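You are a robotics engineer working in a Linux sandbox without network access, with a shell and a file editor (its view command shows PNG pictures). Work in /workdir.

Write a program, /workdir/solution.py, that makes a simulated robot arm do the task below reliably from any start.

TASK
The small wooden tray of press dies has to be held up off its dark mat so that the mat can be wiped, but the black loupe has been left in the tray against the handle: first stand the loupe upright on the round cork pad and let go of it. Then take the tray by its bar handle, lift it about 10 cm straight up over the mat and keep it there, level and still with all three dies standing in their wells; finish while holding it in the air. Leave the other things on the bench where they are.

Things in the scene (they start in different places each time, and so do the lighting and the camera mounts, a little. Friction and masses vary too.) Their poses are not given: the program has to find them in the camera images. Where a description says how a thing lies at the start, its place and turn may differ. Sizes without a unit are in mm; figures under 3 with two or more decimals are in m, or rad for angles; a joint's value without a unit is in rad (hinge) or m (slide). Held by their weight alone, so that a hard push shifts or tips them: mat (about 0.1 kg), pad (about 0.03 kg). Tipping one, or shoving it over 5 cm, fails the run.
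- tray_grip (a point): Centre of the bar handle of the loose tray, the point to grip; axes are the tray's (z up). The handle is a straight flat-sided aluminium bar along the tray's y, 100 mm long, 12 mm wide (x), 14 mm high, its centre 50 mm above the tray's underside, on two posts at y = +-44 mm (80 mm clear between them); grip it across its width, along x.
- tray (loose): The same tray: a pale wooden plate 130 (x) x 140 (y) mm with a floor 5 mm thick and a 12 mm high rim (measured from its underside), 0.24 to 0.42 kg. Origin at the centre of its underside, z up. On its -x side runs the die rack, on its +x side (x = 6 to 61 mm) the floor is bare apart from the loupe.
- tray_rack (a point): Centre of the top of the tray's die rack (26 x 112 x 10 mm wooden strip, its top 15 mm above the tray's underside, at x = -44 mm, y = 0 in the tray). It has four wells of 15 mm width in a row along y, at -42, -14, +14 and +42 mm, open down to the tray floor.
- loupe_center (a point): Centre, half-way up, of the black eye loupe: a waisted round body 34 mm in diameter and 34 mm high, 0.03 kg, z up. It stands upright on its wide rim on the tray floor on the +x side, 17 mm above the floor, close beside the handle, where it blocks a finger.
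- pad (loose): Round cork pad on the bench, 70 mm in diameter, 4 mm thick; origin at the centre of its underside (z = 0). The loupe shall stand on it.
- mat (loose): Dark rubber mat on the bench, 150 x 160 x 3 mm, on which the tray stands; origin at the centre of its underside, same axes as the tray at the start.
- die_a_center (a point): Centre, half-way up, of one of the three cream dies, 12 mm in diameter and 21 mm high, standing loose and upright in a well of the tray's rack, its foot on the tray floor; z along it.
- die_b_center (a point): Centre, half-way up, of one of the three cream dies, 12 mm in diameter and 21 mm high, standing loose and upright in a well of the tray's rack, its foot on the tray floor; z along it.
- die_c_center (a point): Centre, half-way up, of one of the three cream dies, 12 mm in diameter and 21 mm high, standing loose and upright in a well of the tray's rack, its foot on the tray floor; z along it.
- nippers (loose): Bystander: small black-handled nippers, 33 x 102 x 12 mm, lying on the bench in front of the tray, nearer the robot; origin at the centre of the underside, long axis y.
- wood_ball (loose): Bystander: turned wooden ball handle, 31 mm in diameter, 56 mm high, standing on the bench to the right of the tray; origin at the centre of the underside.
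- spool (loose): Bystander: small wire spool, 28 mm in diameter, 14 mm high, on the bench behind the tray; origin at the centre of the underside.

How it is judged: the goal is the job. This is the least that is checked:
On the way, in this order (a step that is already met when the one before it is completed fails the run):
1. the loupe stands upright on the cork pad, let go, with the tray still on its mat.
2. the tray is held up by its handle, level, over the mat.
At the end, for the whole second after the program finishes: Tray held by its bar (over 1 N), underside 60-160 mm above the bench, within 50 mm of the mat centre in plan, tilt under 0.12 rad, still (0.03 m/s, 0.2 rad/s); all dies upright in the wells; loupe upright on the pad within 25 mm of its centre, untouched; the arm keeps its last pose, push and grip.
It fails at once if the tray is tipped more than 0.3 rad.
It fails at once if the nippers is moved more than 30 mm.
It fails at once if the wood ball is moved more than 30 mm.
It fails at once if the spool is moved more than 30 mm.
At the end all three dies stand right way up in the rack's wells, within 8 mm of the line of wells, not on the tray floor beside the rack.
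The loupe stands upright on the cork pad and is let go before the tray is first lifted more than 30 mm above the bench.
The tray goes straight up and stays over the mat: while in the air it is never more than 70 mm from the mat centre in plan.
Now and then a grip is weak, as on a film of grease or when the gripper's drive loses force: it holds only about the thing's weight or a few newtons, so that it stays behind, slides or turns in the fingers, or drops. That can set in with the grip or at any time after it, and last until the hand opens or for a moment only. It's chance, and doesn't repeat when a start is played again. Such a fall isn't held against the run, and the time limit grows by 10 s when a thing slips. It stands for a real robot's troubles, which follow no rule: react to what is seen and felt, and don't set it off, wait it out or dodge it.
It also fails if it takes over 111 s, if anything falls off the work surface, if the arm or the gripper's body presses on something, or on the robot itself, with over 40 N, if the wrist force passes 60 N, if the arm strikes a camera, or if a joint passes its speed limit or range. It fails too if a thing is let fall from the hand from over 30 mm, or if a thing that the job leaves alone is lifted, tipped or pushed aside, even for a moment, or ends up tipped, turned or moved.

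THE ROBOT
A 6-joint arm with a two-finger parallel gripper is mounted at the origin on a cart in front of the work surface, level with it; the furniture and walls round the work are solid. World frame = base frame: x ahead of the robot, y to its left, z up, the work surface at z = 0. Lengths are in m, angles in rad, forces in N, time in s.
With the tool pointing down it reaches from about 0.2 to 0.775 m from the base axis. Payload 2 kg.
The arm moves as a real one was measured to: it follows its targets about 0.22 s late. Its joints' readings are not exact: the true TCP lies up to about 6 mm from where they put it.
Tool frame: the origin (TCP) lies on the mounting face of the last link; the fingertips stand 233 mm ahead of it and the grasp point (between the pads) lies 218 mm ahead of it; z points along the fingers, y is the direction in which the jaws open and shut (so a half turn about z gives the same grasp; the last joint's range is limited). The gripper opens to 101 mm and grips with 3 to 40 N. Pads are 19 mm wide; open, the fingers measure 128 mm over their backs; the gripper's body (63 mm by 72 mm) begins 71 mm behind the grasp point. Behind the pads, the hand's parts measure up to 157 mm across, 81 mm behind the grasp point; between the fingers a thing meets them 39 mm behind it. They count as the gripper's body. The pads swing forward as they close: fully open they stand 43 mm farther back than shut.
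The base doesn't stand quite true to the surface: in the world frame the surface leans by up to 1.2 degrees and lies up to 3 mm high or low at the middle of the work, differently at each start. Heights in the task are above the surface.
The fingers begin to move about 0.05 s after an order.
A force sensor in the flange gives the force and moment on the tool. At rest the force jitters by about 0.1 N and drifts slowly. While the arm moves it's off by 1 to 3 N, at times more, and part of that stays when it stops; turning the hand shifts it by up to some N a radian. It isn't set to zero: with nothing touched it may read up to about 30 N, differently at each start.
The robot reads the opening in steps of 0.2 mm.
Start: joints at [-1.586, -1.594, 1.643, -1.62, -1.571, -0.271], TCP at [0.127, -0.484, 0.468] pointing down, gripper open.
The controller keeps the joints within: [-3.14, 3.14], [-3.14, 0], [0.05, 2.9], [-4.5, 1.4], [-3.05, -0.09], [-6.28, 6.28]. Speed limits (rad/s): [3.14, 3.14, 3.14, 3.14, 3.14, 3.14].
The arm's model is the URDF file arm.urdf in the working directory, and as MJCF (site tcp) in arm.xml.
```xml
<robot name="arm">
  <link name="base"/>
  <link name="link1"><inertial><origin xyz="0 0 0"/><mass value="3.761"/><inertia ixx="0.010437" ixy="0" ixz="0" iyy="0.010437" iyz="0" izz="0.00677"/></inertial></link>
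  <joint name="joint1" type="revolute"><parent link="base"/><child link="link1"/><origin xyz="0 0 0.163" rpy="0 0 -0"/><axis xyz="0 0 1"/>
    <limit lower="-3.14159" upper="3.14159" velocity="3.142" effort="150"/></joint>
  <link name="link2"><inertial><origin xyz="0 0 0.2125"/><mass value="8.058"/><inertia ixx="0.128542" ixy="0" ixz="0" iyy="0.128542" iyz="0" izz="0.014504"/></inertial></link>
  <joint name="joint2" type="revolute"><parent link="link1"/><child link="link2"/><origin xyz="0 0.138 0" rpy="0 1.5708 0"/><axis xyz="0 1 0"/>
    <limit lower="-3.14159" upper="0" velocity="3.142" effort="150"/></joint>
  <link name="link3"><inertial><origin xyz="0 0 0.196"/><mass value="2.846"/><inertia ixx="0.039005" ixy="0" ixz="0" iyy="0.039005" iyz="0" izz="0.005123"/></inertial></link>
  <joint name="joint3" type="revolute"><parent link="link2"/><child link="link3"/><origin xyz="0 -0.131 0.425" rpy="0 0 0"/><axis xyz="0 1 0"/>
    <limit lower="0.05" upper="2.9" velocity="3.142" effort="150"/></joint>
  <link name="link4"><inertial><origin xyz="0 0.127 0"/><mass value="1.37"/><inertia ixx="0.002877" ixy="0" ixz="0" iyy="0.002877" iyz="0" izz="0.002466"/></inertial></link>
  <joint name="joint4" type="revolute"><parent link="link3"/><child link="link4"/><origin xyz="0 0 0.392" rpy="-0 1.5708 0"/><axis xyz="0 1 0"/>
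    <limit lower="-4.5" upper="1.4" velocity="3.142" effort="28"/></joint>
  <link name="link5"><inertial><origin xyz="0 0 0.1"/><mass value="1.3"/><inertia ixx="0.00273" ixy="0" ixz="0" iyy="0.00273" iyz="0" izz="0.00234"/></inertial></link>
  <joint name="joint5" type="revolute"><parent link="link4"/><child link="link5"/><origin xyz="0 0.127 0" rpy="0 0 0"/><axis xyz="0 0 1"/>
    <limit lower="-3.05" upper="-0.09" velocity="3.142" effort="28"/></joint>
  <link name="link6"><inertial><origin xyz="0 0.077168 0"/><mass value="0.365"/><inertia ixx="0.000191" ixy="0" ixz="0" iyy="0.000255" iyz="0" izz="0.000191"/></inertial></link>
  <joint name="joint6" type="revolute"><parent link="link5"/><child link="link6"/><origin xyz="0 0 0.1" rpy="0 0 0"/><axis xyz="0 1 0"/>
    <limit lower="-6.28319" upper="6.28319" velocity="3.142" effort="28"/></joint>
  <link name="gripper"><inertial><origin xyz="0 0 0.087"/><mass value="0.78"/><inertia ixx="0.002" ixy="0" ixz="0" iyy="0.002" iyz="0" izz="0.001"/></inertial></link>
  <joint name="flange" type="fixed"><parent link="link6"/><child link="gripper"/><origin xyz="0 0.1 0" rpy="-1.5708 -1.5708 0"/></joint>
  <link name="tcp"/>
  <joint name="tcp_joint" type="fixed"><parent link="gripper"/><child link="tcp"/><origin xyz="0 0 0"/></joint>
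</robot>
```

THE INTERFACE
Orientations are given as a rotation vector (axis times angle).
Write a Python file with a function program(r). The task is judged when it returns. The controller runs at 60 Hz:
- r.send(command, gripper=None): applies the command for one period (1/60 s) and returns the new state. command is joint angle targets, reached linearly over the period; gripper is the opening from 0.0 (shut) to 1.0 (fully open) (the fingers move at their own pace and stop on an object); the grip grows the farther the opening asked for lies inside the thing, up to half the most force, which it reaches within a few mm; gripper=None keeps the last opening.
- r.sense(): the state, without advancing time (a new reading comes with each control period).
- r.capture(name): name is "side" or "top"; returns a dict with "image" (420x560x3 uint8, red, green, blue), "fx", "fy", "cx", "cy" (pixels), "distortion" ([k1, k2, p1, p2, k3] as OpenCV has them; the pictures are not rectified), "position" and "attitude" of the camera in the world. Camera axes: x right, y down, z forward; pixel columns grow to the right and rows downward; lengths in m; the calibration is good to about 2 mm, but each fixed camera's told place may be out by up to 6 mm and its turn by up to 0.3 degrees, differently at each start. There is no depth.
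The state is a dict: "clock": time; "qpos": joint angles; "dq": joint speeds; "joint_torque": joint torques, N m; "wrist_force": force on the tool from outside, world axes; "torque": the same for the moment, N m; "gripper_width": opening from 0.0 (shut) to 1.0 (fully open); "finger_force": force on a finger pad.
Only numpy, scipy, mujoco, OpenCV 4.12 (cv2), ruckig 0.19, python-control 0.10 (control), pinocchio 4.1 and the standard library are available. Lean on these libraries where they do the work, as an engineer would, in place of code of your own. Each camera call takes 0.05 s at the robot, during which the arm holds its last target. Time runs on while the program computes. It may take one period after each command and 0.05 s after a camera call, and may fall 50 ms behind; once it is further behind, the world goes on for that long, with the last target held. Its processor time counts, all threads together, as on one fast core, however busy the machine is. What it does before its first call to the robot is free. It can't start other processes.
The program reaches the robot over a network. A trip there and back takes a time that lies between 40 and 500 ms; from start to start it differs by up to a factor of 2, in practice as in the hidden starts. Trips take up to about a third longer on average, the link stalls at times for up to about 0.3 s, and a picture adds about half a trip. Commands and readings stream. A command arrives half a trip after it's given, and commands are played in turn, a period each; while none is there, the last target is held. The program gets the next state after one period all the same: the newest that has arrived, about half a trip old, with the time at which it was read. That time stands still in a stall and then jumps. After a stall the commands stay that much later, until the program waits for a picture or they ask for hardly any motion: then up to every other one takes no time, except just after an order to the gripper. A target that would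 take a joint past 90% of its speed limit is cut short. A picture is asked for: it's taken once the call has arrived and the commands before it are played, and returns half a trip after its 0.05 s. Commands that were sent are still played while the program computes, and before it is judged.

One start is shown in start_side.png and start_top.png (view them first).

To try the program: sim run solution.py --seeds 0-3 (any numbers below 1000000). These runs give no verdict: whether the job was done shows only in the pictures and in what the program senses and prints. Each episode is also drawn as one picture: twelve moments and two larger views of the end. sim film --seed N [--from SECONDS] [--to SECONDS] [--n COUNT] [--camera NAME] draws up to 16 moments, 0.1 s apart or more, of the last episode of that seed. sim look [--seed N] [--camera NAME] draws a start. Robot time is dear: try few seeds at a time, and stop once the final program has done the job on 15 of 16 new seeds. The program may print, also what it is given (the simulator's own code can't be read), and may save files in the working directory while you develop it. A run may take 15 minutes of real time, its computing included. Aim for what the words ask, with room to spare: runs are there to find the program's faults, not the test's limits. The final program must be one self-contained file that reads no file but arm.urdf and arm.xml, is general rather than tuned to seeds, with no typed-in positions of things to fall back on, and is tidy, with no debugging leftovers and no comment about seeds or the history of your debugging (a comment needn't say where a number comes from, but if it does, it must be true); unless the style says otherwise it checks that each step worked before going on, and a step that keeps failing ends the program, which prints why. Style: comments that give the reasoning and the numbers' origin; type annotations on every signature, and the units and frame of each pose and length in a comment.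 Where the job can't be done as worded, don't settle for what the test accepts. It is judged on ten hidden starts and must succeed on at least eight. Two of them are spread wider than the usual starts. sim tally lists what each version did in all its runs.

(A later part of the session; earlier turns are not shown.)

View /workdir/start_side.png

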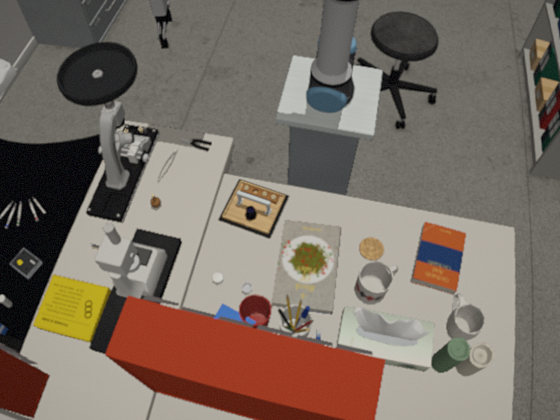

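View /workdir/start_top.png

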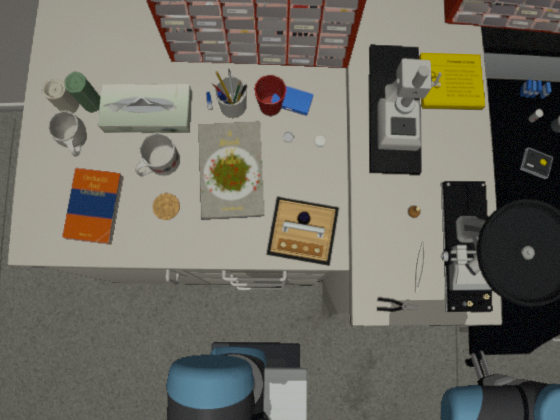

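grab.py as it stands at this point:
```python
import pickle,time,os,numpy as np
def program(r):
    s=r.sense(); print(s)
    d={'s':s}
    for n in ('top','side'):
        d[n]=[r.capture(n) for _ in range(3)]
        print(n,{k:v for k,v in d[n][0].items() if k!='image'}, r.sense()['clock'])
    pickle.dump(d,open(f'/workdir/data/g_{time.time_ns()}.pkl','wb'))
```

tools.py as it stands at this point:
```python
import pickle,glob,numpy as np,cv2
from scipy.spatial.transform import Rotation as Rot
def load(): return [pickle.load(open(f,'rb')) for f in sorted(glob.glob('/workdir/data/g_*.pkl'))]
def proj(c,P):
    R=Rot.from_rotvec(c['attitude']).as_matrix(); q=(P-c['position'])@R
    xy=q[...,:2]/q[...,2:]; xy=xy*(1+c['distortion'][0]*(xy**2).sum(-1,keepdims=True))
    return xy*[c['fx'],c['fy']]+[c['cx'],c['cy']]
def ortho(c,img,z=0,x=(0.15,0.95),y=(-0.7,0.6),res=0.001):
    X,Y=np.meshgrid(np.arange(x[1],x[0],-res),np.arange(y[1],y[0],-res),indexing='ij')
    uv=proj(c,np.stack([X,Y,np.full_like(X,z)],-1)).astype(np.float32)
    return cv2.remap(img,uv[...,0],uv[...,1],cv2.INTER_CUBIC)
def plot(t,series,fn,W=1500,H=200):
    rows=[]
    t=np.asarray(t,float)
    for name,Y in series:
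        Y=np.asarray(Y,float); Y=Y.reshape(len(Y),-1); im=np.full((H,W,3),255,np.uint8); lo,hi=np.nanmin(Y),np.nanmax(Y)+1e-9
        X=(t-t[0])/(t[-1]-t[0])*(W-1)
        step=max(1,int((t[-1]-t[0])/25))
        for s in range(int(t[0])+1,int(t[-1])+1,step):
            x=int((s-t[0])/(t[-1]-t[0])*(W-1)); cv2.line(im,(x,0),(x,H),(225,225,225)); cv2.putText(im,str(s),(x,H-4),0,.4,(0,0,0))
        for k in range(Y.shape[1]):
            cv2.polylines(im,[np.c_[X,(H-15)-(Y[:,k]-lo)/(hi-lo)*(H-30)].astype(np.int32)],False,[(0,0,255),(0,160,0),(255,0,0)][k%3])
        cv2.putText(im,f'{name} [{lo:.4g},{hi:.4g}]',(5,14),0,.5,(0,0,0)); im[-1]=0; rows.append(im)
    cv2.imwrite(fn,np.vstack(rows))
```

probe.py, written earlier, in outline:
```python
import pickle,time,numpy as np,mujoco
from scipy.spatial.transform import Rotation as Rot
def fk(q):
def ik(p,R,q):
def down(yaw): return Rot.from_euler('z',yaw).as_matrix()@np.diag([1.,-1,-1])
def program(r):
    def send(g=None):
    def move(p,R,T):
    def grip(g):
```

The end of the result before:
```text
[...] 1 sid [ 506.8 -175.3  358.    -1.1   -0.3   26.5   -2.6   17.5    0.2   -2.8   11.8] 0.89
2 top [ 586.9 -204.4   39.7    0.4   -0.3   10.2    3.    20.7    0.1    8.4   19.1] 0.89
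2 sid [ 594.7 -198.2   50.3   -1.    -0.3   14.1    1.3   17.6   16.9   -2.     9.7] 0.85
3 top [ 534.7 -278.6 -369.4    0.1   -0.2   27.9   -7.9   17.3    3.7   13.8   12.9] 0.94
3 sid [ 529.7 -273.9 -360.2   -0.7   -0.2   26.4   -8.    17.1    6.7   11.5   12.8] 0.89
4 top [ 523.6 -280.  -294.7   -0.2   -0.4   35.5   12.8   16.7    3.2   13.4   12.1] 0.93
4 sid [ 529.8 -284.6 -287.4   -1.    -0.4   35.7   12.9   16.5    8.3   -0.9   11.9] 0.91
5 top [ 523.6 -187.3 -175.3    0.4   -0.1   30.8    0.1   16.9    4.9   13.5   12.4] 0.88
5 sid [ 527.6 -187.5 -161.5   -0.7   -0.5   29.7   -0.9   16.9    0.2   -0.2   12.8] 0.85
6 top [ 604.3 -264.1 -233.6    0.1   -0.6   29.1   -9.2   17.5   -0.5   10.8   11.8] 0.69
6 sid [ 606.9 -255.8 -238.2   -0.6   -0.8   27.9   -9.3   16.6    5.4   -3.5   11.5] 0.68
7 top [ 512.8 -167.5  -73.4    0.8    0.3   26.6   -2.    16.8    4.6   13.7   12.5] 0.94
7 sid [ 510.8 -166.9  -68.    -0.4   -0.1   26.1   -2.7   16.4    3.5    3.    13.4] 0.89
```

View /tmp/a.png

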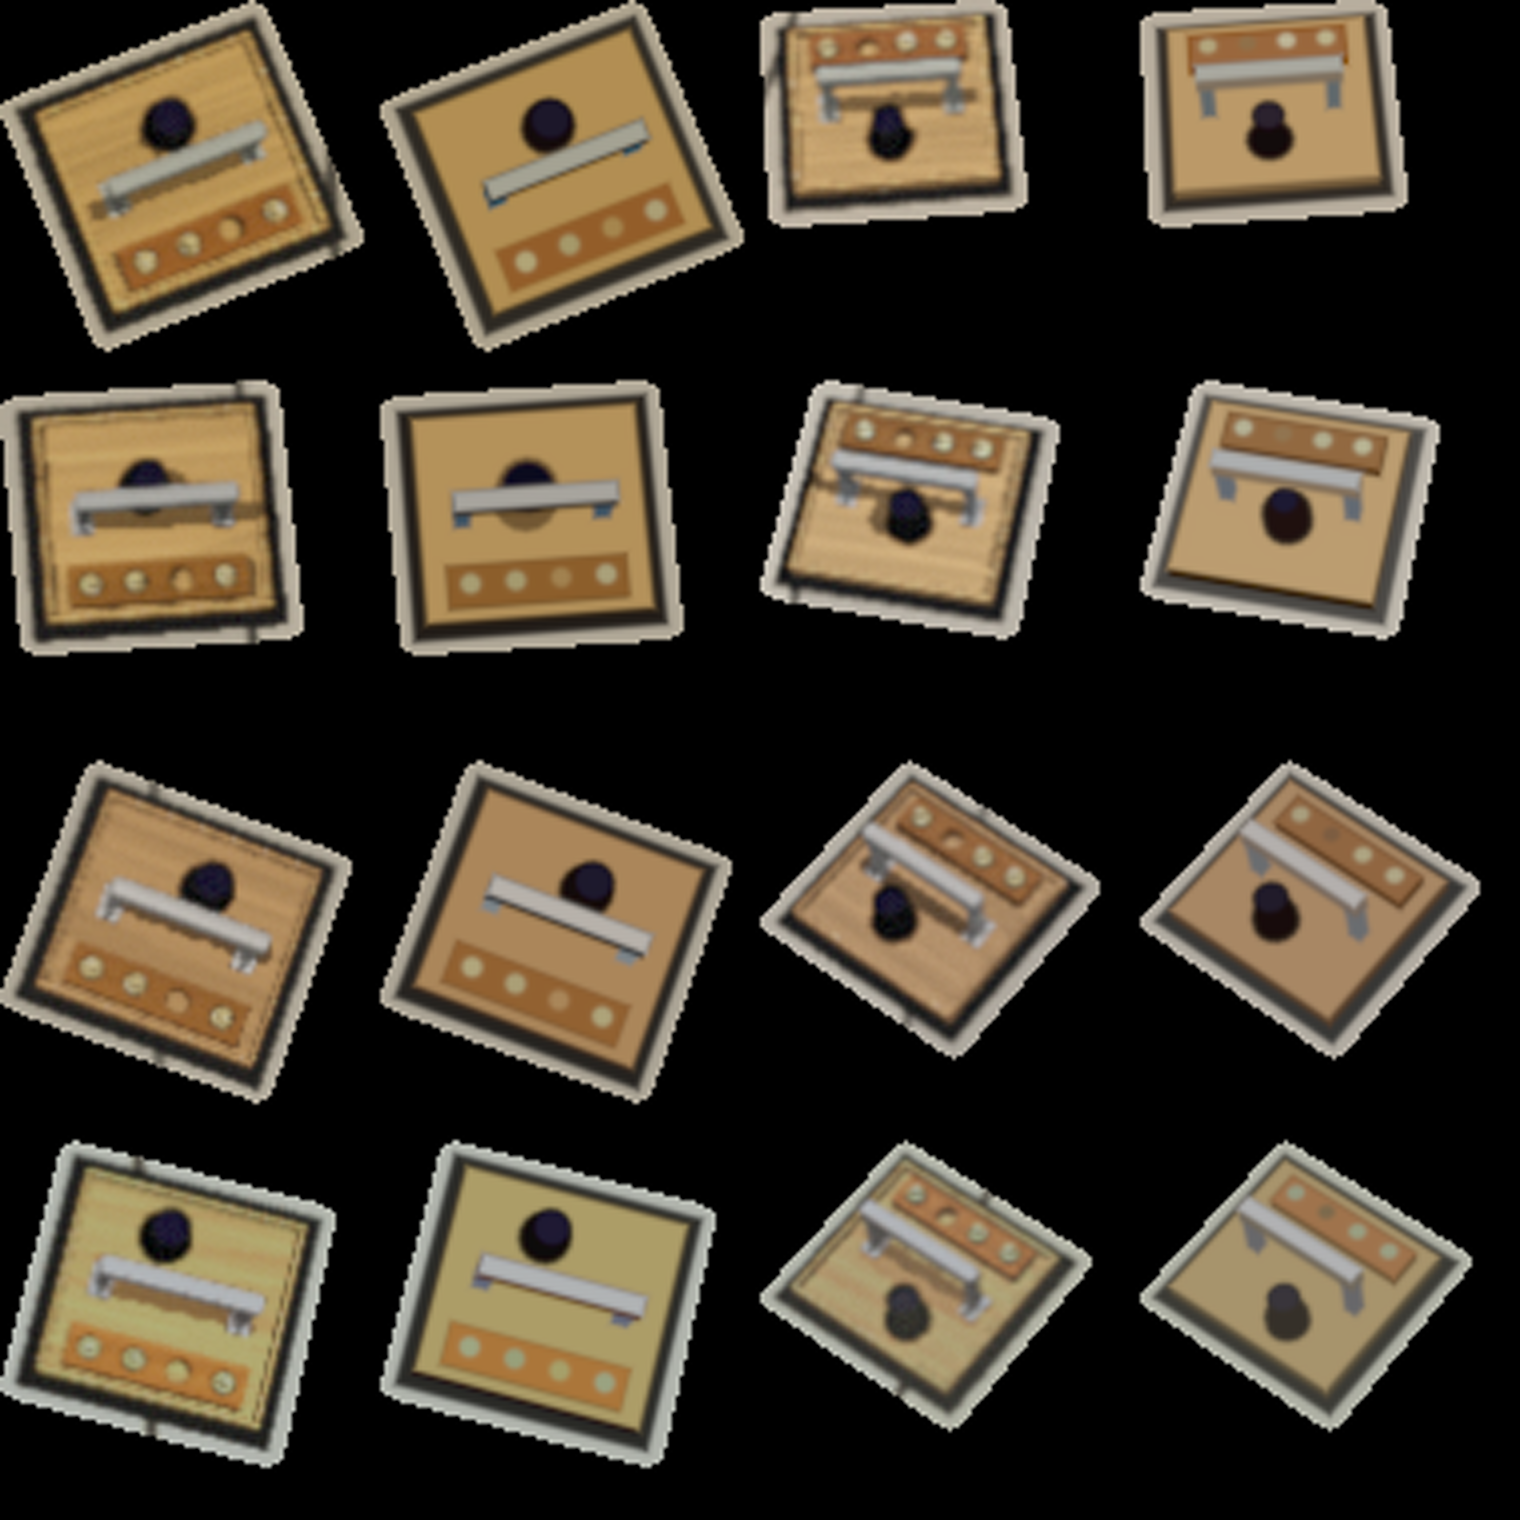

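```bash
cd /workdir; cat > grab.py <<'E'
import pickle,time
def program(r):
    pickle.dump({n:[r.capture(n)] for n in ('top','side')},open(f'/workdir/data/g_{time.time_ns()}.pkl','wb'))
E
sim run grab.py --seeds 8-27 | grep -c ran
python -c "
from tools import *
D=load()[8:]
o=[ortho(d['top'][0],d['top'][0]['image'],res=.002,x=(.33,.8),y=(-.45,.35)) for d in D]
cv2.imwrite('/tmp/b.png',np.vstack([np.hstack(o[i:i+4]) for i in range(0,20,4)])[...,::-1])
from probe import fk
log,pics=pickle.load(open('data/probe.pkl','rb'))
o=[]
for i,k in ((2,3),(6,3),(7,3),(7,2)):
    p=pics[i]; c=p[k]; u,v=proj(c,fk(p[1]['qpos'])[0]); o.append(cv2.warpAffine(c['image'],np.array([[12,0,400-12*u],[0,12,400-12*v]]),(800,600),flags=cv2.INTER_CUBIC))
cv2.imwrite('/tmp/a.png',np.vstack([np.hstack(o[:2]),np.hstack(o[2:])])[...,::-1])
"
```

View /tmp/b.png

View /tmp/a.png

```text
20
```

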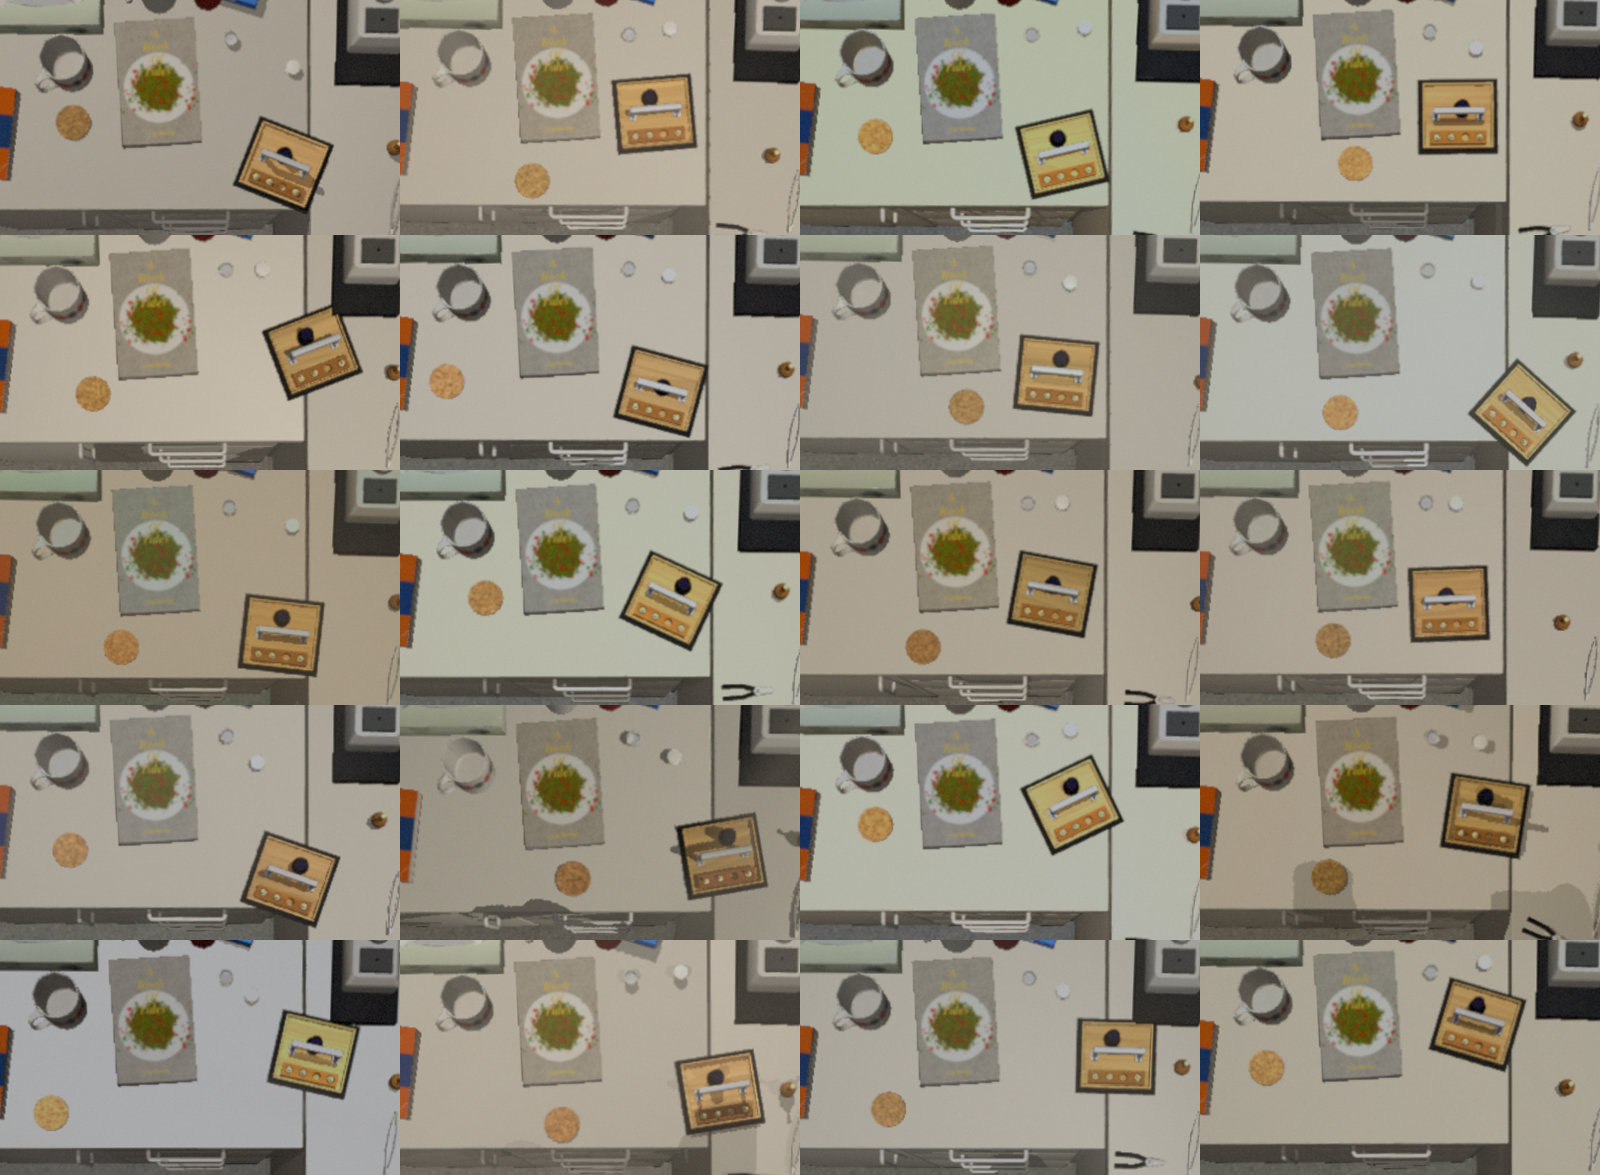

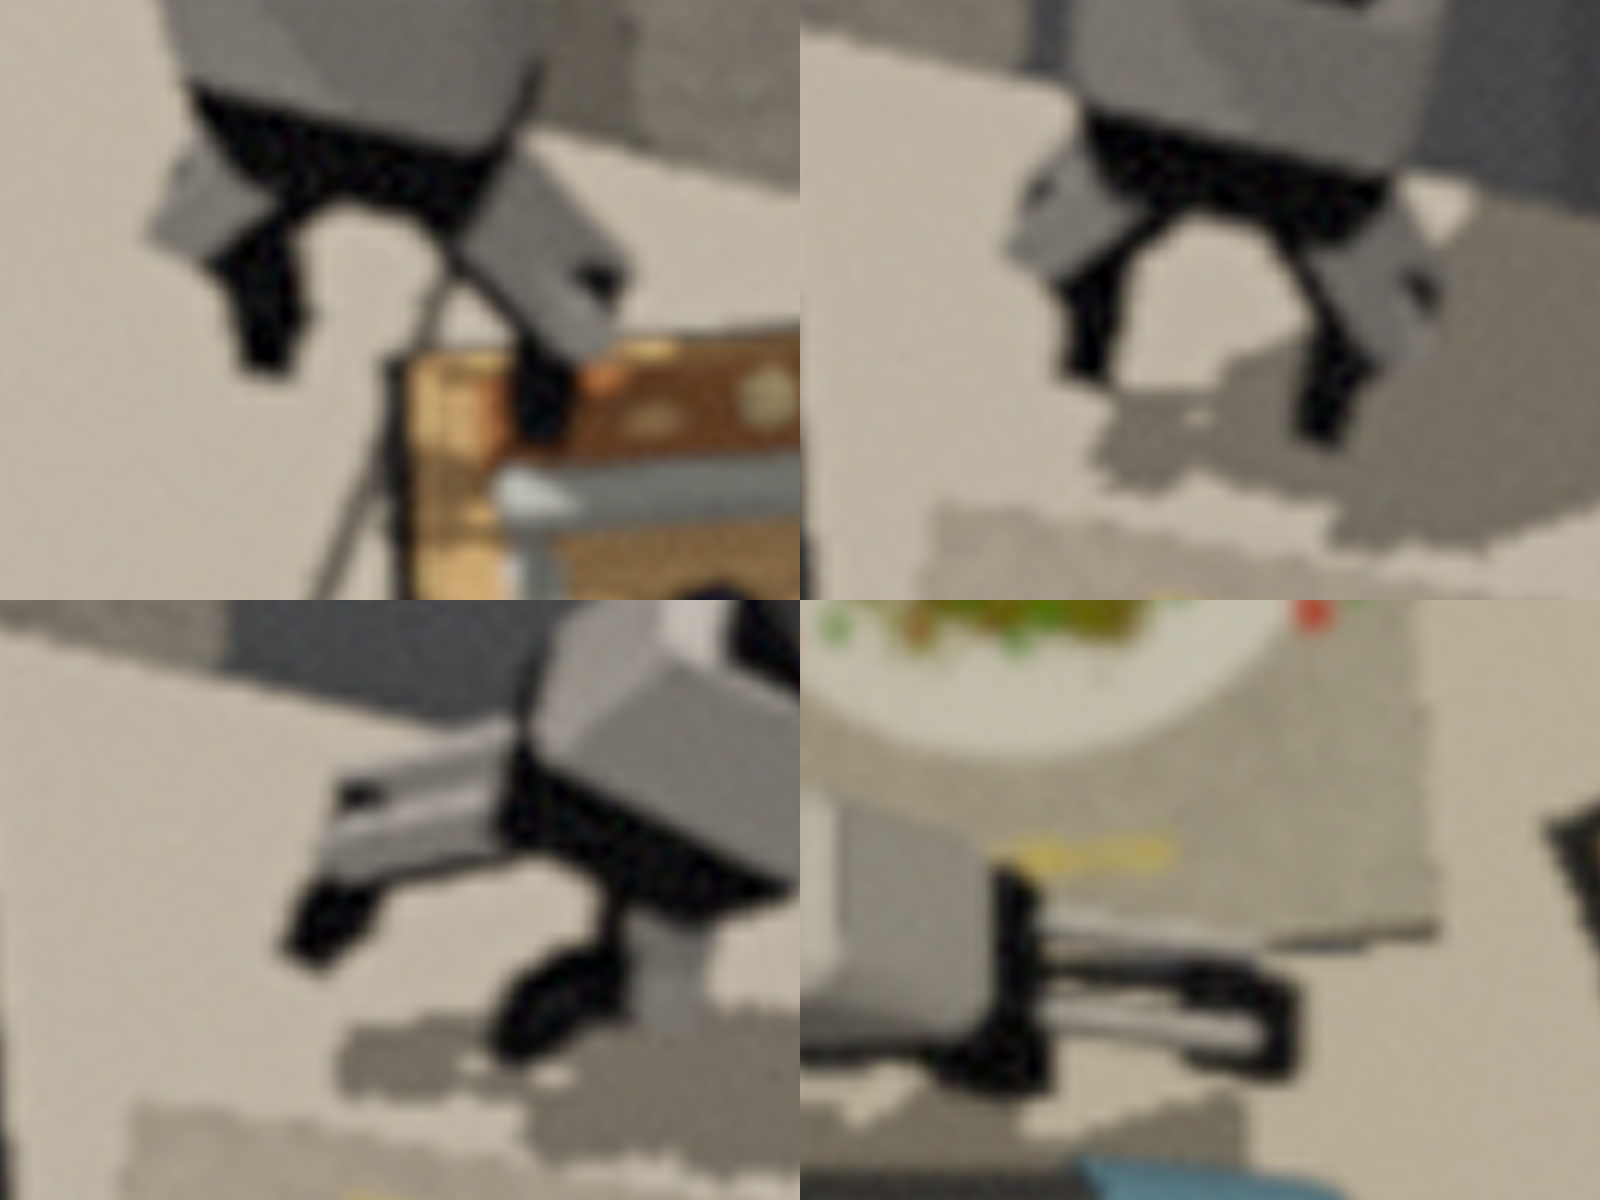

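```bash
cd /workdir; cat > p1.py <<'E'
"""Stand the loupe on the cork pad, then lift the tray of dies by its bar and hold it.

The cameras and the arm's readings are each out by several millimetres, more than the room
beside the handle allows. So the side camera is first registered on the arm's own finger pads,
and the one thing a camera cannot tell, the height, is found by touching the bar.

Units: m, rad, N, s. Frames, unless a comment says otherwise:
  world  the arm's base frame, as the joint readings give it;
  tray   origin at the centre of the tray's underside, z up, bar along y, rack on -x;
  hand   the tool's axes (z along the fingers, y across the jaws), with its origin at the "tip":
         the point where the fingertips meet when they are shut.
"""
from __future__ import annotations

from collections import deque
from dataclasses import dataclass, replace
from typing import Any, Callable, Sequence

import cv2
import mujoco
import numpy as np
from ruckig import InputParameter, Ruckig, Trajectory
from scipy.optimize import least_squares
from scipy.spatial.transform import Rotation

Array = np.ndarray
Vector = Sequence[float] | Array
Part = tuple[str, Array]  # a convex piece of a model: name of its colour, corner points (m)

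# The things' sizes (m), from the task text. Places on the tray are in the tray frame.
MAT_SIZE = (0.150, 0.160, 0.003)
TRAY_SIZE = (0.130, 0.140, 0.012)
TRAY_FLOOR = 0.005
BAR_SIZE = (0.012, 0.100, 0.014)
BAR_Z = 0.050
BAR_TOP = BAR_Z + BAR_SIZE[2] / 2
POSTS_Y = (-0.044, 0.044)
RACK_SIZE = (0.026, 0.112, 0.010)
RACK_X = -0.044
WELLS_Y = (-0.042, -0.014, 0.014, 0.042)
DIE_RADIUS, DIE_HEIGHT = 0.006, 0.021
PAD_RADIUS, PAD_HEIGHT = 0.035, 0.004
LOUPE_RADIUS, LOUPE_HEIGHT = 0.017, 0.034
LOUPE_TOP_RADIUS = 0.0125  # measured in the pictures

# The hand (m), from the task text unless marked.
TIP_REACH = 0.233  # TCP to tip
STROKE = 0.101
FINGER_WIDTH = 0.019  # of a pad, along the hand's x
FINGER_THICKNESS = 0.012  # of a pad, along the hand's y; measured in the pictures
LINK_HALF_WIDTH = 0.011  # of the links behind the pads, along the hand's x; likewise

UP = np.array([0.0, 0.0, 1.0])


class Failure(Exception):
    """A step has failed and trying it again is of no use; the message says why."""


def turn(yaw: float) -> Array:
    """Rotation matrix for yaw (rad) about z."""
    return Rotation.from_rotvec(yaw * UP).as_matrix()


def pad_setback(gap: float) -> float:
    """How far (m) the fingertips stand behind the tip when the jaws are gap (m) apart.

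    The pads swing on links. A link of 55 mm that starts 0.058 rad off the tool axis gives
    the stated 43 mm at full opening.
    """
    link, start = 0.055, 0.058
    return link * (np.cos(start) - np.sqrt(1 - (np.sin(start) + gap / 2 / link) ** 2))


# ---------------------------------------------------------------------------- pictures

# Plan views cover the bench within the arm's reach.
PLAN_CELL = 0.004  # m
PLAN_CORNER = np.array([0.16, -0.64])  # m, world x and y of cell (0, 0)
PLAN_CELLS = (176, 320)  # along x, along y
# Edges in the pictures are best matched by a logistic step of this scale (pixels),
# with colours mixed in linear light.
BLUR = 0.42
GAMMA = 2.2


@dataclass(frozen=True)
class View:
    """One picture and its camera."""

    image: Array  # RGB, 0 to 255
    matrix: Array  # pixels
    distortion: Array
    position: Array  # m, world
    axes: Array  # columns: the camera's axes in the world

    @staticmethod
    def of(shot: dict[str, Any]) -> View:
        matrix = np.array([[shot["fx"], 0, shot["cx"]], [0, shot["fy"], shot["cy"]], [0, 0, 1]])
        return View(shot["image"].astype(np.float32), matrix, np.array(shot["distortion"], float),
                    np.array(shot["position"], float),
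                    Rotation.from_rotvec(shot["attitude"]).as_matrix())

    def shifted(self, shift: Array) -> View:
        """The same picture with the camera's place corrected by shift (m, world)."""
        return replace(self, position=self.position + shift)

    def project(self, points: Array) -> Array:
        """Pixels (column, row) of points (m, world)."""
        local = (np.atleast_2d(points) - self.position) @ self.axes
        zero = np.zeros(3)
        return cv2.projectPoints(local, zero, zero, self.matrix, self.distortion)[0][:, 0]

    def at_height(self, point: Array, z: float) -> Array:
        """The point at height z on the line of sight through point (all m, world)."""
        ray = point - self.position
        return point + ray * (z - point[2]) / ray[2]

    def sample(self, image: Array, points: Array) -> Array:
        """Values of an image from this camera at points (m, world)."""
        pixels = self.project(points).astype(np.float32)[None]
        return cv2.remap(image, pixels, None, cv2.INTER_LINEAR)[0]

    def plan(self, z: float) -> Array:
        """The picture laid out on the plane at height z (m); columns along x, rows along y."""
        cell_to_camera = self.axes.T @ np.column_stack(
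            [[PLAN_CELL, 0, 0], [0, PLAN_CELL, 0], np.r_[PLAN_CORNER, z] - self.position])
        maps = cv2.initUndistortRectifyMap(self.matrix, self.distortion,
                                           np.linalg.inv(cell_to_camera), np.eye(3),
                                           PLAN_CELLS, cv2.CV_32FC1)
        return cv2.remap(self.image, *maps, cv2.INTER_LINEAR, borderMode=cv2.BORDER_REPLICATE)


def box(centre: Vector, size: Vector) -> Array:
    """Corners of a box (m, in the frame of centre); every second one is on its top."""
    signs = np.array([(x, y, z) for x in (-1, 1) for y in (-1, 1) for z in (-1, 1)])
    return np.asarray(centre) + signs * np.asarray(size) / 2


def disc(centre: Vector, radius: float) -> Array:
    """Points round a level circle (m, in the frame of centre)."""
    angles = np.linspace(0, 2 * np.pi, 16, endpoint=False)
    return np.asarray(centre) + radius * np.column_stack([np.cos(angles), np.sin(angles), 0 * angles])


def block(name: str, centre: Vector, size: Vector) -> list[Part]:
    """A box (m) whose sides and top get separate colours, because the sides lie in shade."""
    corners = box(centre, size)
    return [(f"{name} side", corners), (name, corners[1::2])]


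def placed(parts: list[Part], origin: Vector, axes: Array = np.eye(3)) -> list[Part]:
    """Parts moved from their own frame to the given origin (m, world) and axes."""
    return [(name, np.asarray(origin) + points @ axes.T) for name, points in parts]


# Models, each in the thing's own frame (origin: centre of the underside), listed back to front.
MAT = [("mat", box((0, 0, -MAT_SIZE[2] / 2), MAT_SIZE))]  # in the frame of a tray standing on it
PLATE = (block("wood", (0, 0, TRAY_SIZE[2] / 2), TRAY_SIZE)
         + block("rack", (RACK_X, 0, TRAY_FLOOR + RACK_SIZE[2] / 2), RACK_SIZE)
         + [(f"die {i}", disc((RACK_X, y, TRAY_FLOOR + DIE_HEIGHT - 0.003), DIE_RADIUS))
            for i, y in enumerate(WELLS_Y)]
         + [("post", box((0, y, BAR_Z / 2), (0.010, 0.010, BAR_Z - 2 * TRAY_FLOOR)))
            for y in POSTS_Y])
BAR = block("bar", (0, 0, BAR_Z), BAR_SIZE)
LOUPE = [("loupe", np.vstack([disc((0, 0, 0), LOUPE_RADIUS), disc((0, 0, 0.004), LOUPE_RADIUS),
                              disc((0, 0, LOUPE_HEIGHT), LOUPE_TOP_RADIUS)]))]
PAD = [("cork", disc((0, 0, PAD_HEIGHT), PAD_RADIUS))]

# Rough RGB colours, read off a picture. Only the coarse search uses them; the fits find their own.
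COLOURS = {"ground": (175, 170, 160), "mat": (30, 30, 30), "wood": (195, 155, 95),
           "rack": (145, 95, 45), "die": (180, 170, 120), "post": (170, 175, 175),
           "bar": (170, 175, 175), "cork": (190, 135, 80)}


def coverage(outline: Array, pixels: Array) -> Array:
    """Share of each pixel that the blurred convex hull of outline (pixels) covers."""
    hull = cv2.convexHull(outline.astype(np.float32))[:, 0].astype(float)
    edges = np.roll(hull, -1, axis=0) - hull
    normals = edges[:, ::-1] * (1, -1) / (np.linalg.norm(edges, axis=1, keepdims=True) + 1e-9)
    outside = (normals @ pixels.T - (normals * hull).sum(axis=1, keepdims=True)).max(axis=0)
    return 0.5 - 0.5 * np.tanh(outside / (2 * BLUR))


def paint(parts: list[Part], project: Callable[[Array], Array], pixels: Array) -> dict[str, Array]:
    """Share of each pixel that each colour takes; what no part covers is "ground"."""
    layers: dict[str, Array] = {}
    free = np.ones(len(pixels))
    for name, points in reversed(parts):
        share = free * coverage(project(points), pixels)
        layers[name] = layers.get(name, 0) + share
        free = free - share
    return layers | {"ground": free}


def pixels_round(view: View, points: Array, margin: int) -> Array:
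    """The pixels (column, row) within margin pixels of the hull of points (m, world)."""
    mask = np.zeros(view.image.shape[:2], np.uint8)
    cv2.fillConvexPoly(mask, cv2.convexHull(np.round(view.project(points)).astype(np.int32)), 1)
    kernel = cv2.getStructuringElement(cv2.MORPH_ELLIPSE, (2 * margin + 1,) * 2)
    return np.argwhere(cv2.dilate(mask, kernel))[:, ::-1]


def fit(view: View, model: Callable[[Array], list[Part]], guess: Array,
        pixels: Array) -> tuple[Array, float]:
    """Adjust a model's parameters (m or rad) until its drawing matches the given pixels.

    The colours are solved for at each step, so the lighting does not matter, and the robust
    loss keeps shadows from pulling. Also returns the share of the variance that is explained.
    """
    seen = view.image[pixels[:, 1], pixels[:, 0]]
    light = (seen / 255) ** GAMMA

    def residual(x: Array) -> Array:
        shares = np.column_stack(list(paint(model(guess + x - 1), view.project, pixels).values()))
        colours = np.linalg.solve(shares.T @ shares + 1e-3 * np.eye(shares.shape[1]),
                                  shares.T @ light)
        return (255 * np.maximum(shares @ colours, 1e-3) ** (1 / GAMMA) - seen).ravel()

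    # x starts at one, so that the solver's relative difference step is 0.1 mm for any guess.
    best = least_squares(residual, np.ones(len(guess)), diff_step=1e-4, x_scale="jac",
                         loss="soft_l1", f_scale=15, ftol=3e-4, max_nfev=12)
    return guess + best.x - 1, 1 - (best.fun ** 2).sum() / ((seen - seen.mean(axis=0)) ** 2).sum()


def features(image: Array) -> Array:
    """Brightness and warmth (red less blue): what sets wood, cork and mat off from the bench."""
    return cv2.merge([image.mean(axis=2), 2 * (image[..., 0] - image[..., 2])])


def template(parts: list[Part], half_width: float) -> Array:
    """Features of a model drawn from above on the plan's grid, out to half_width (m)."""
    n = 2 * round(half_width / PLAN_CELL) + 1
    cells = np.argwhere(np.ones((n, n)))[:, ::-1] - n // 2
    layers = paint(parts, lambda points: points[:, :2] / PLAN_CELL, cells)
    image = sum(np.outer(share, COLOURS[name.split()[0]]) for name, share in layers.items())
    return features(image.reshape(n, n, 3).astype(np.float32))


def search(plan_features: Array, pattern: Array) -> tuple[float, Array]:
    """Best correlation of a template with a plan view, and where (x, y in m, world)."""
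    scores = cv2.matchTemplate(plan_features, pattern, cv2.TM_CCOEFF_NORMED)
    _, score, _, cell = cv2.minMaxLoc(scores)
    return score, PLAN_CORNER + (np.array(cell) + len(pattern) // 2) * PLAN_CELL


# Half a turn of templates is enough: the rack then tells which way round the tray stands.
TRAY_TEMPLATES = [(yaw, template(placed(MAT + PLATE[:2] + BAR, np.zeros(3), turn(yaw)), 0.092))
                  for yaw in np.radians(np.arange(-90, 90, 10))]
PAD_TEMPLATE = template(PAD, 0.044)


@dataclass(frozen=True)
class Tray:
    """Pose of the tray."""

    origin: Array  # m, world
    yaw: float  # rad, about world z

    def to_world(self, local: Vector) -> Array:
        """Points from the tray frame to the world (m)."""
        return self.origin + np.asarray(local) @ turn(self.yaw).T

    def to_local(self, point: Array) -> Array:
        """Points from the world to the tray frame (m)."""
        return (point - self.origin) @ turn(self.yaw)

    def model(self, parts: list[Part]) -> list[Part]:
        """Parts from the tray frame to the world."""
        return placed(parts, self.origin, turn(self.yaw))


def search_tray(top: View) -> Tray:
    """Rough pose of the tray (to a cell and 5 degrees), anywhere in reach."""
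    plan = features(top.plan(TRAY_SIZE[2]))
    (score, xy), yaw = max(((search(plan, pattern), yaw) for yaw, pattern in TRAY_TEMPLATES),
                           key=lambda match: match[0][0])
    if score < 0.4:
        raise Failure(f"no tray in the top picture (best match {score:.2f})")

    def redness(tray: Tray) -> float:
        """Red over green where the rack would be: the rack is redder than the pale floor."""
        spots = [(RACK_X + dx, y, 0.015) for dx in (-0.006, 0, 0.006) for y in (-0.028, 0, 0.028)]
        rgb = top.sample(top.image, tray.to_world(spots))
        return float(np.median(rgb[:, 0] / (rgb[:, 1] + 1)))

    origin = np.r_[xy, MAT_SIZE[2]]
    return max(Tray(origin, yaw), Tray(origin, yaw + np.pi), key=redness)


def fit_tray(view: View, guess: Tray, loupe: Array | None = None) -> tuple[Tray, float]:
    """Pose of a tray that stands on its mat at the guess's height, and the quality of the fit.

    loupe is where the loupe's underside is (m, tray frame), if it stands in the tray.
    """
    parts = PLATE + ([] if loupe is None else placed(LOUPE, loupe)) + BAR
    z = guess.origin[2]

    def model(p: Array) -> list[Part]:
        # The mat's place is free as well, since a tray that has been handled may be off centre.
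        return (Tray(np.r_[p[:2] + p[3:], z], p[2]).model(MAT)
                + Tray(np.r_[p[:2], z], p[2]).model(parts))

    pixels = pixels_round(view, guess.model(MAT)[0][1], 3)
    p, quality = fit(view, model, np.r_[guess.origin[:2], guess.yaw, 0, 0], pixels)
    return Tray(np.r_[p[:2], z], p[2]), quality
E
cat > t3.py <<'E'
from p1 import *; import tools,time
np.set_printoptions(precision=1,suppress=True,linewidth=200)
for i,d in enumerate(tools.load()):
    t0=time.process_time()
    top,side=View.of(d['top'][0]),View.of(d['side'][0]); g=search_tray(top); t1=time.process_time()
    out=[]
    for v in (side,top):
        t,q=fit_tray(v,g)
        if v is side:
            grid=np.array([(x,y,.016) for x in np.arange(-.01,.05,.002) for y in np.arange(-.05,.05,.002)])
            l=grid[np.argmin(v.sample(cv2.GaussianBlur(v.image.mean(2),(0,0),3),t.to_world(grid)))]*[1,1,0]+[0,0,.005]
        t,q=fit_tray(v,t,l)
        m=lambda p:t.model(PLATE+placed(LOUPE,np.r_[p,.005])+BAR)
        p,lq=fit(v,m,l[:2],pixels_round(v,t.model(placed(LOUPE,l))[0][1],4))
        out+=[t.origin[:2]*1e3,round(np.degrees(t.yaw),1),round(q,2),p*1e3,round(lq,2),'|']
    print(i,*out,round(search(features(top.plan(.004)),PAD_TEMPLATE)[0],2),'%.2f %.2f'%(t1-t0,time.process_time()-t1))
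E
OMP_NUM_THREADS=1 OPENBLAS_NUM_THREADS=1 python t3.py
```

```text
0 [ 531.2 -305.9] 15.3 0.83 [28.8  3.9] 0.86 | [ 528.7 -310.6] 15.4 0.94 [30.3  4.3] 0.98 | 0.95 0.85 2.09
1 [ 506.4 -175.6] 20.5 0.88 [27.6 -2.4] 0.89 | [ 501.4 -167. ] 20.6 0.91 [28.8 -2.5] 0.97 | 0.97 0.85 2.42
2 [ 594.6 -198.3] 2.9 0.85 [14.5  1.8] 0.86 | [ 586.6 -204.3] 2.3 0.88 [16.2  2.5] 0.82 | 0.97 0.85 1.84
3 [ 529.2 -274.5] -20.7 0.89 [26.6 -7.5] 0.85 | [ 534.5 -278.7] -21.2 0.94 [30. -8.] 0.97 | 0.94 0.70 1.62
4 [ 529.6 -284.5] -16.5 0.91 [35.7 12.7] 0.95 | [ 523.4 -280.1] -16.9 0.92 [36.  12.9] 0.97 | 0.98 0.60 1.72
5 [ 527.4 -187.6] -9.3 0.85 [29.6 -0.8] 0.86 | [ 523.5 -187.2] -10.1 0.89 [31.4 -0. ] 0.97 | 0.98 0.70 1.82
6 [ 606.6 -255.9] -13.7 0.65 [28.3 -9. ] 0.96 | [ 604.  -264.1] -13.4 0.7 [29.3 -8.9] 0.96 | 0.97 0.56 1.57
7 [ 510.8 -167.1] -3.9 0.9 [25.2 -2.7] 0.85 | [ 512.7 -167.4] -4.2 0.94 [27.5 -2.2] 0.96 | 0.96 0.55 1.53
8 [ 486.1 -217.2] -21.6 0.84 [15.4  4.1] 0.93 | [ 470.2 -215. ] -21.6 0.82 [16.9  5.4] 0.96 | 0.96 0.54 2.39
9 [ 572.3 -152.3] 5.5 0.88 [27.6  6.6] 0.83 | [ 572.2 -157.7] 5.0 0.94 [30.   7.2] 0.98 | 0.96 0.90 1.76
10 [ 490.3 -178.2] 13.3 0.89 [28.5  2.5] 0.86 | [ 491.9 -173.1] 13.2 0.94 [30.3  2.3] 0.98 | 0.99 0.57 1.29
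11 [ 564.4 -161.9] 0.9 0.93 [10.3 -8. ] 0.95 | [ 567.4 -164.4] 0.6 0.88 [12.2 -7.5] 0.79 | 0.98 0.77 2.07
12 [ 571.3 -283.8] 20.4 0.73 [30.5  5. ] 0.85 | [ 565.9 -273.2] 20.8 0.79 [31.   4.5] 0.92 | 0.96 0.74 1.59
13 [ 484.9 -175.4] -14.9 0.87 [ 6.2 -1.6] 0.93 | [ 486.6 -170.7] -15.0 0.9 [ 7.2 -1. ] 0.93 | 0.99 0.68 1.91
14 [ 509.1 -163.8] -5.5 0.93 [29.3 -6.4] 0.91 | [ 519.6 -161.4] -5.7 0.96 [31.1 -6. ] 0.98 | 0.96 0.65 1.31
15 [ 447.1 -292. ] -41.8 0.85 [15.2  1.3] 0.96 | [ 445.3 -292.9] -41.9 0.84 [16.7  1.2] 0.85 | 0.98 0.54 1.72
16 [ 474.2 -220.3] -6.2 0.86 [31.  3.] 0.92 | [ 469.9 -211.2] -6.5 0.88 [32.6  3.2] 0.98 | 0.97 0.56 1.67
17 [ 544.9 -190.1] -25.1 0.91 [ 32.4 -10.5] 0.94 | [ 538.5 -190.2] -25.0 0.9 [ 33.9 -10. ] 0.96 | 0.97 0.54 1.29
18 [ 548.5 -154.5] -10.3 0.91 [14.8  1.6] 0.85 | [ 551.  -153.2] -10.4 0.96 [16.   2.1] 0.94 | 0.94 0.56 1.46
19 [ 536.7 -155.3] 2.2 0.9 [11.9  5.1] 0.9 | [ 531.5 -147.1] 2.1 0.95 [14.   5.1] 0.95 | 0.94 0.56 2.14
20 [ 447.9 -229.4] -19.4 0.65 [ 22.  -17.3] 0.92 | [ 452.5 -228.3] -19.1 0.64 [ 30.2 -10.7] 0.89 | 0.96 0.84 2.43
21 [ 502.7 -291.8] 9.4 0.83 [ 35.  -13.4] 0.8 | [ 496.6 -293.4] 9.7 0.78 [ 35.4 -11.8] 0.72 | 0.95 0.82 1.76
22 [ 598.7 -190.3] 25.7 0.91 [ 30.1 -11.8] 0.88 | [ 600.  -192.7] 25.5 0.94 [ 31.7 -12.2] 0.97 | 0.98 0.81 1.64
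23 [ 573.5 -217.2] -8.5 0.86 [32.3  3.7] 0.9 | [ 577.9 -218. ] -8.7 0.86 [32.9  4.6] 0.93 | 0.92 0.58 2.24
24 [ 572.9 -276.3] -13.4 0.43 [25.8 -9.6] 0.92 | [ 570.7 -275.9] -12.7 0.68 [16.3  3.3] 0.96 | 0.98 0.87 2.06
25 [ 501.3 -279.6] 9.0 0.86 [23.5  6.2] 0.92 | [ 497.5 -287.8] 9.3 0.84 [25.9  5.6] 0.97 | 0.98 0.71 1.75
26 [ 570.8 -285.6] -1.8 0.72 [38.9 13. ] 0.91 | [ 566.6 -280.7] -1.6 0.74 [32.8 10.2] 0.97 | 0.96 0.79 2.34
27 [ 624.9 -196.8] -16.7 0.83 [27.2  9.7] 0.91 | [ 630.6 -204.2] -16.6 0.84 [30.3 10.7] 0.93 | 0.98 0.84 2.67
```

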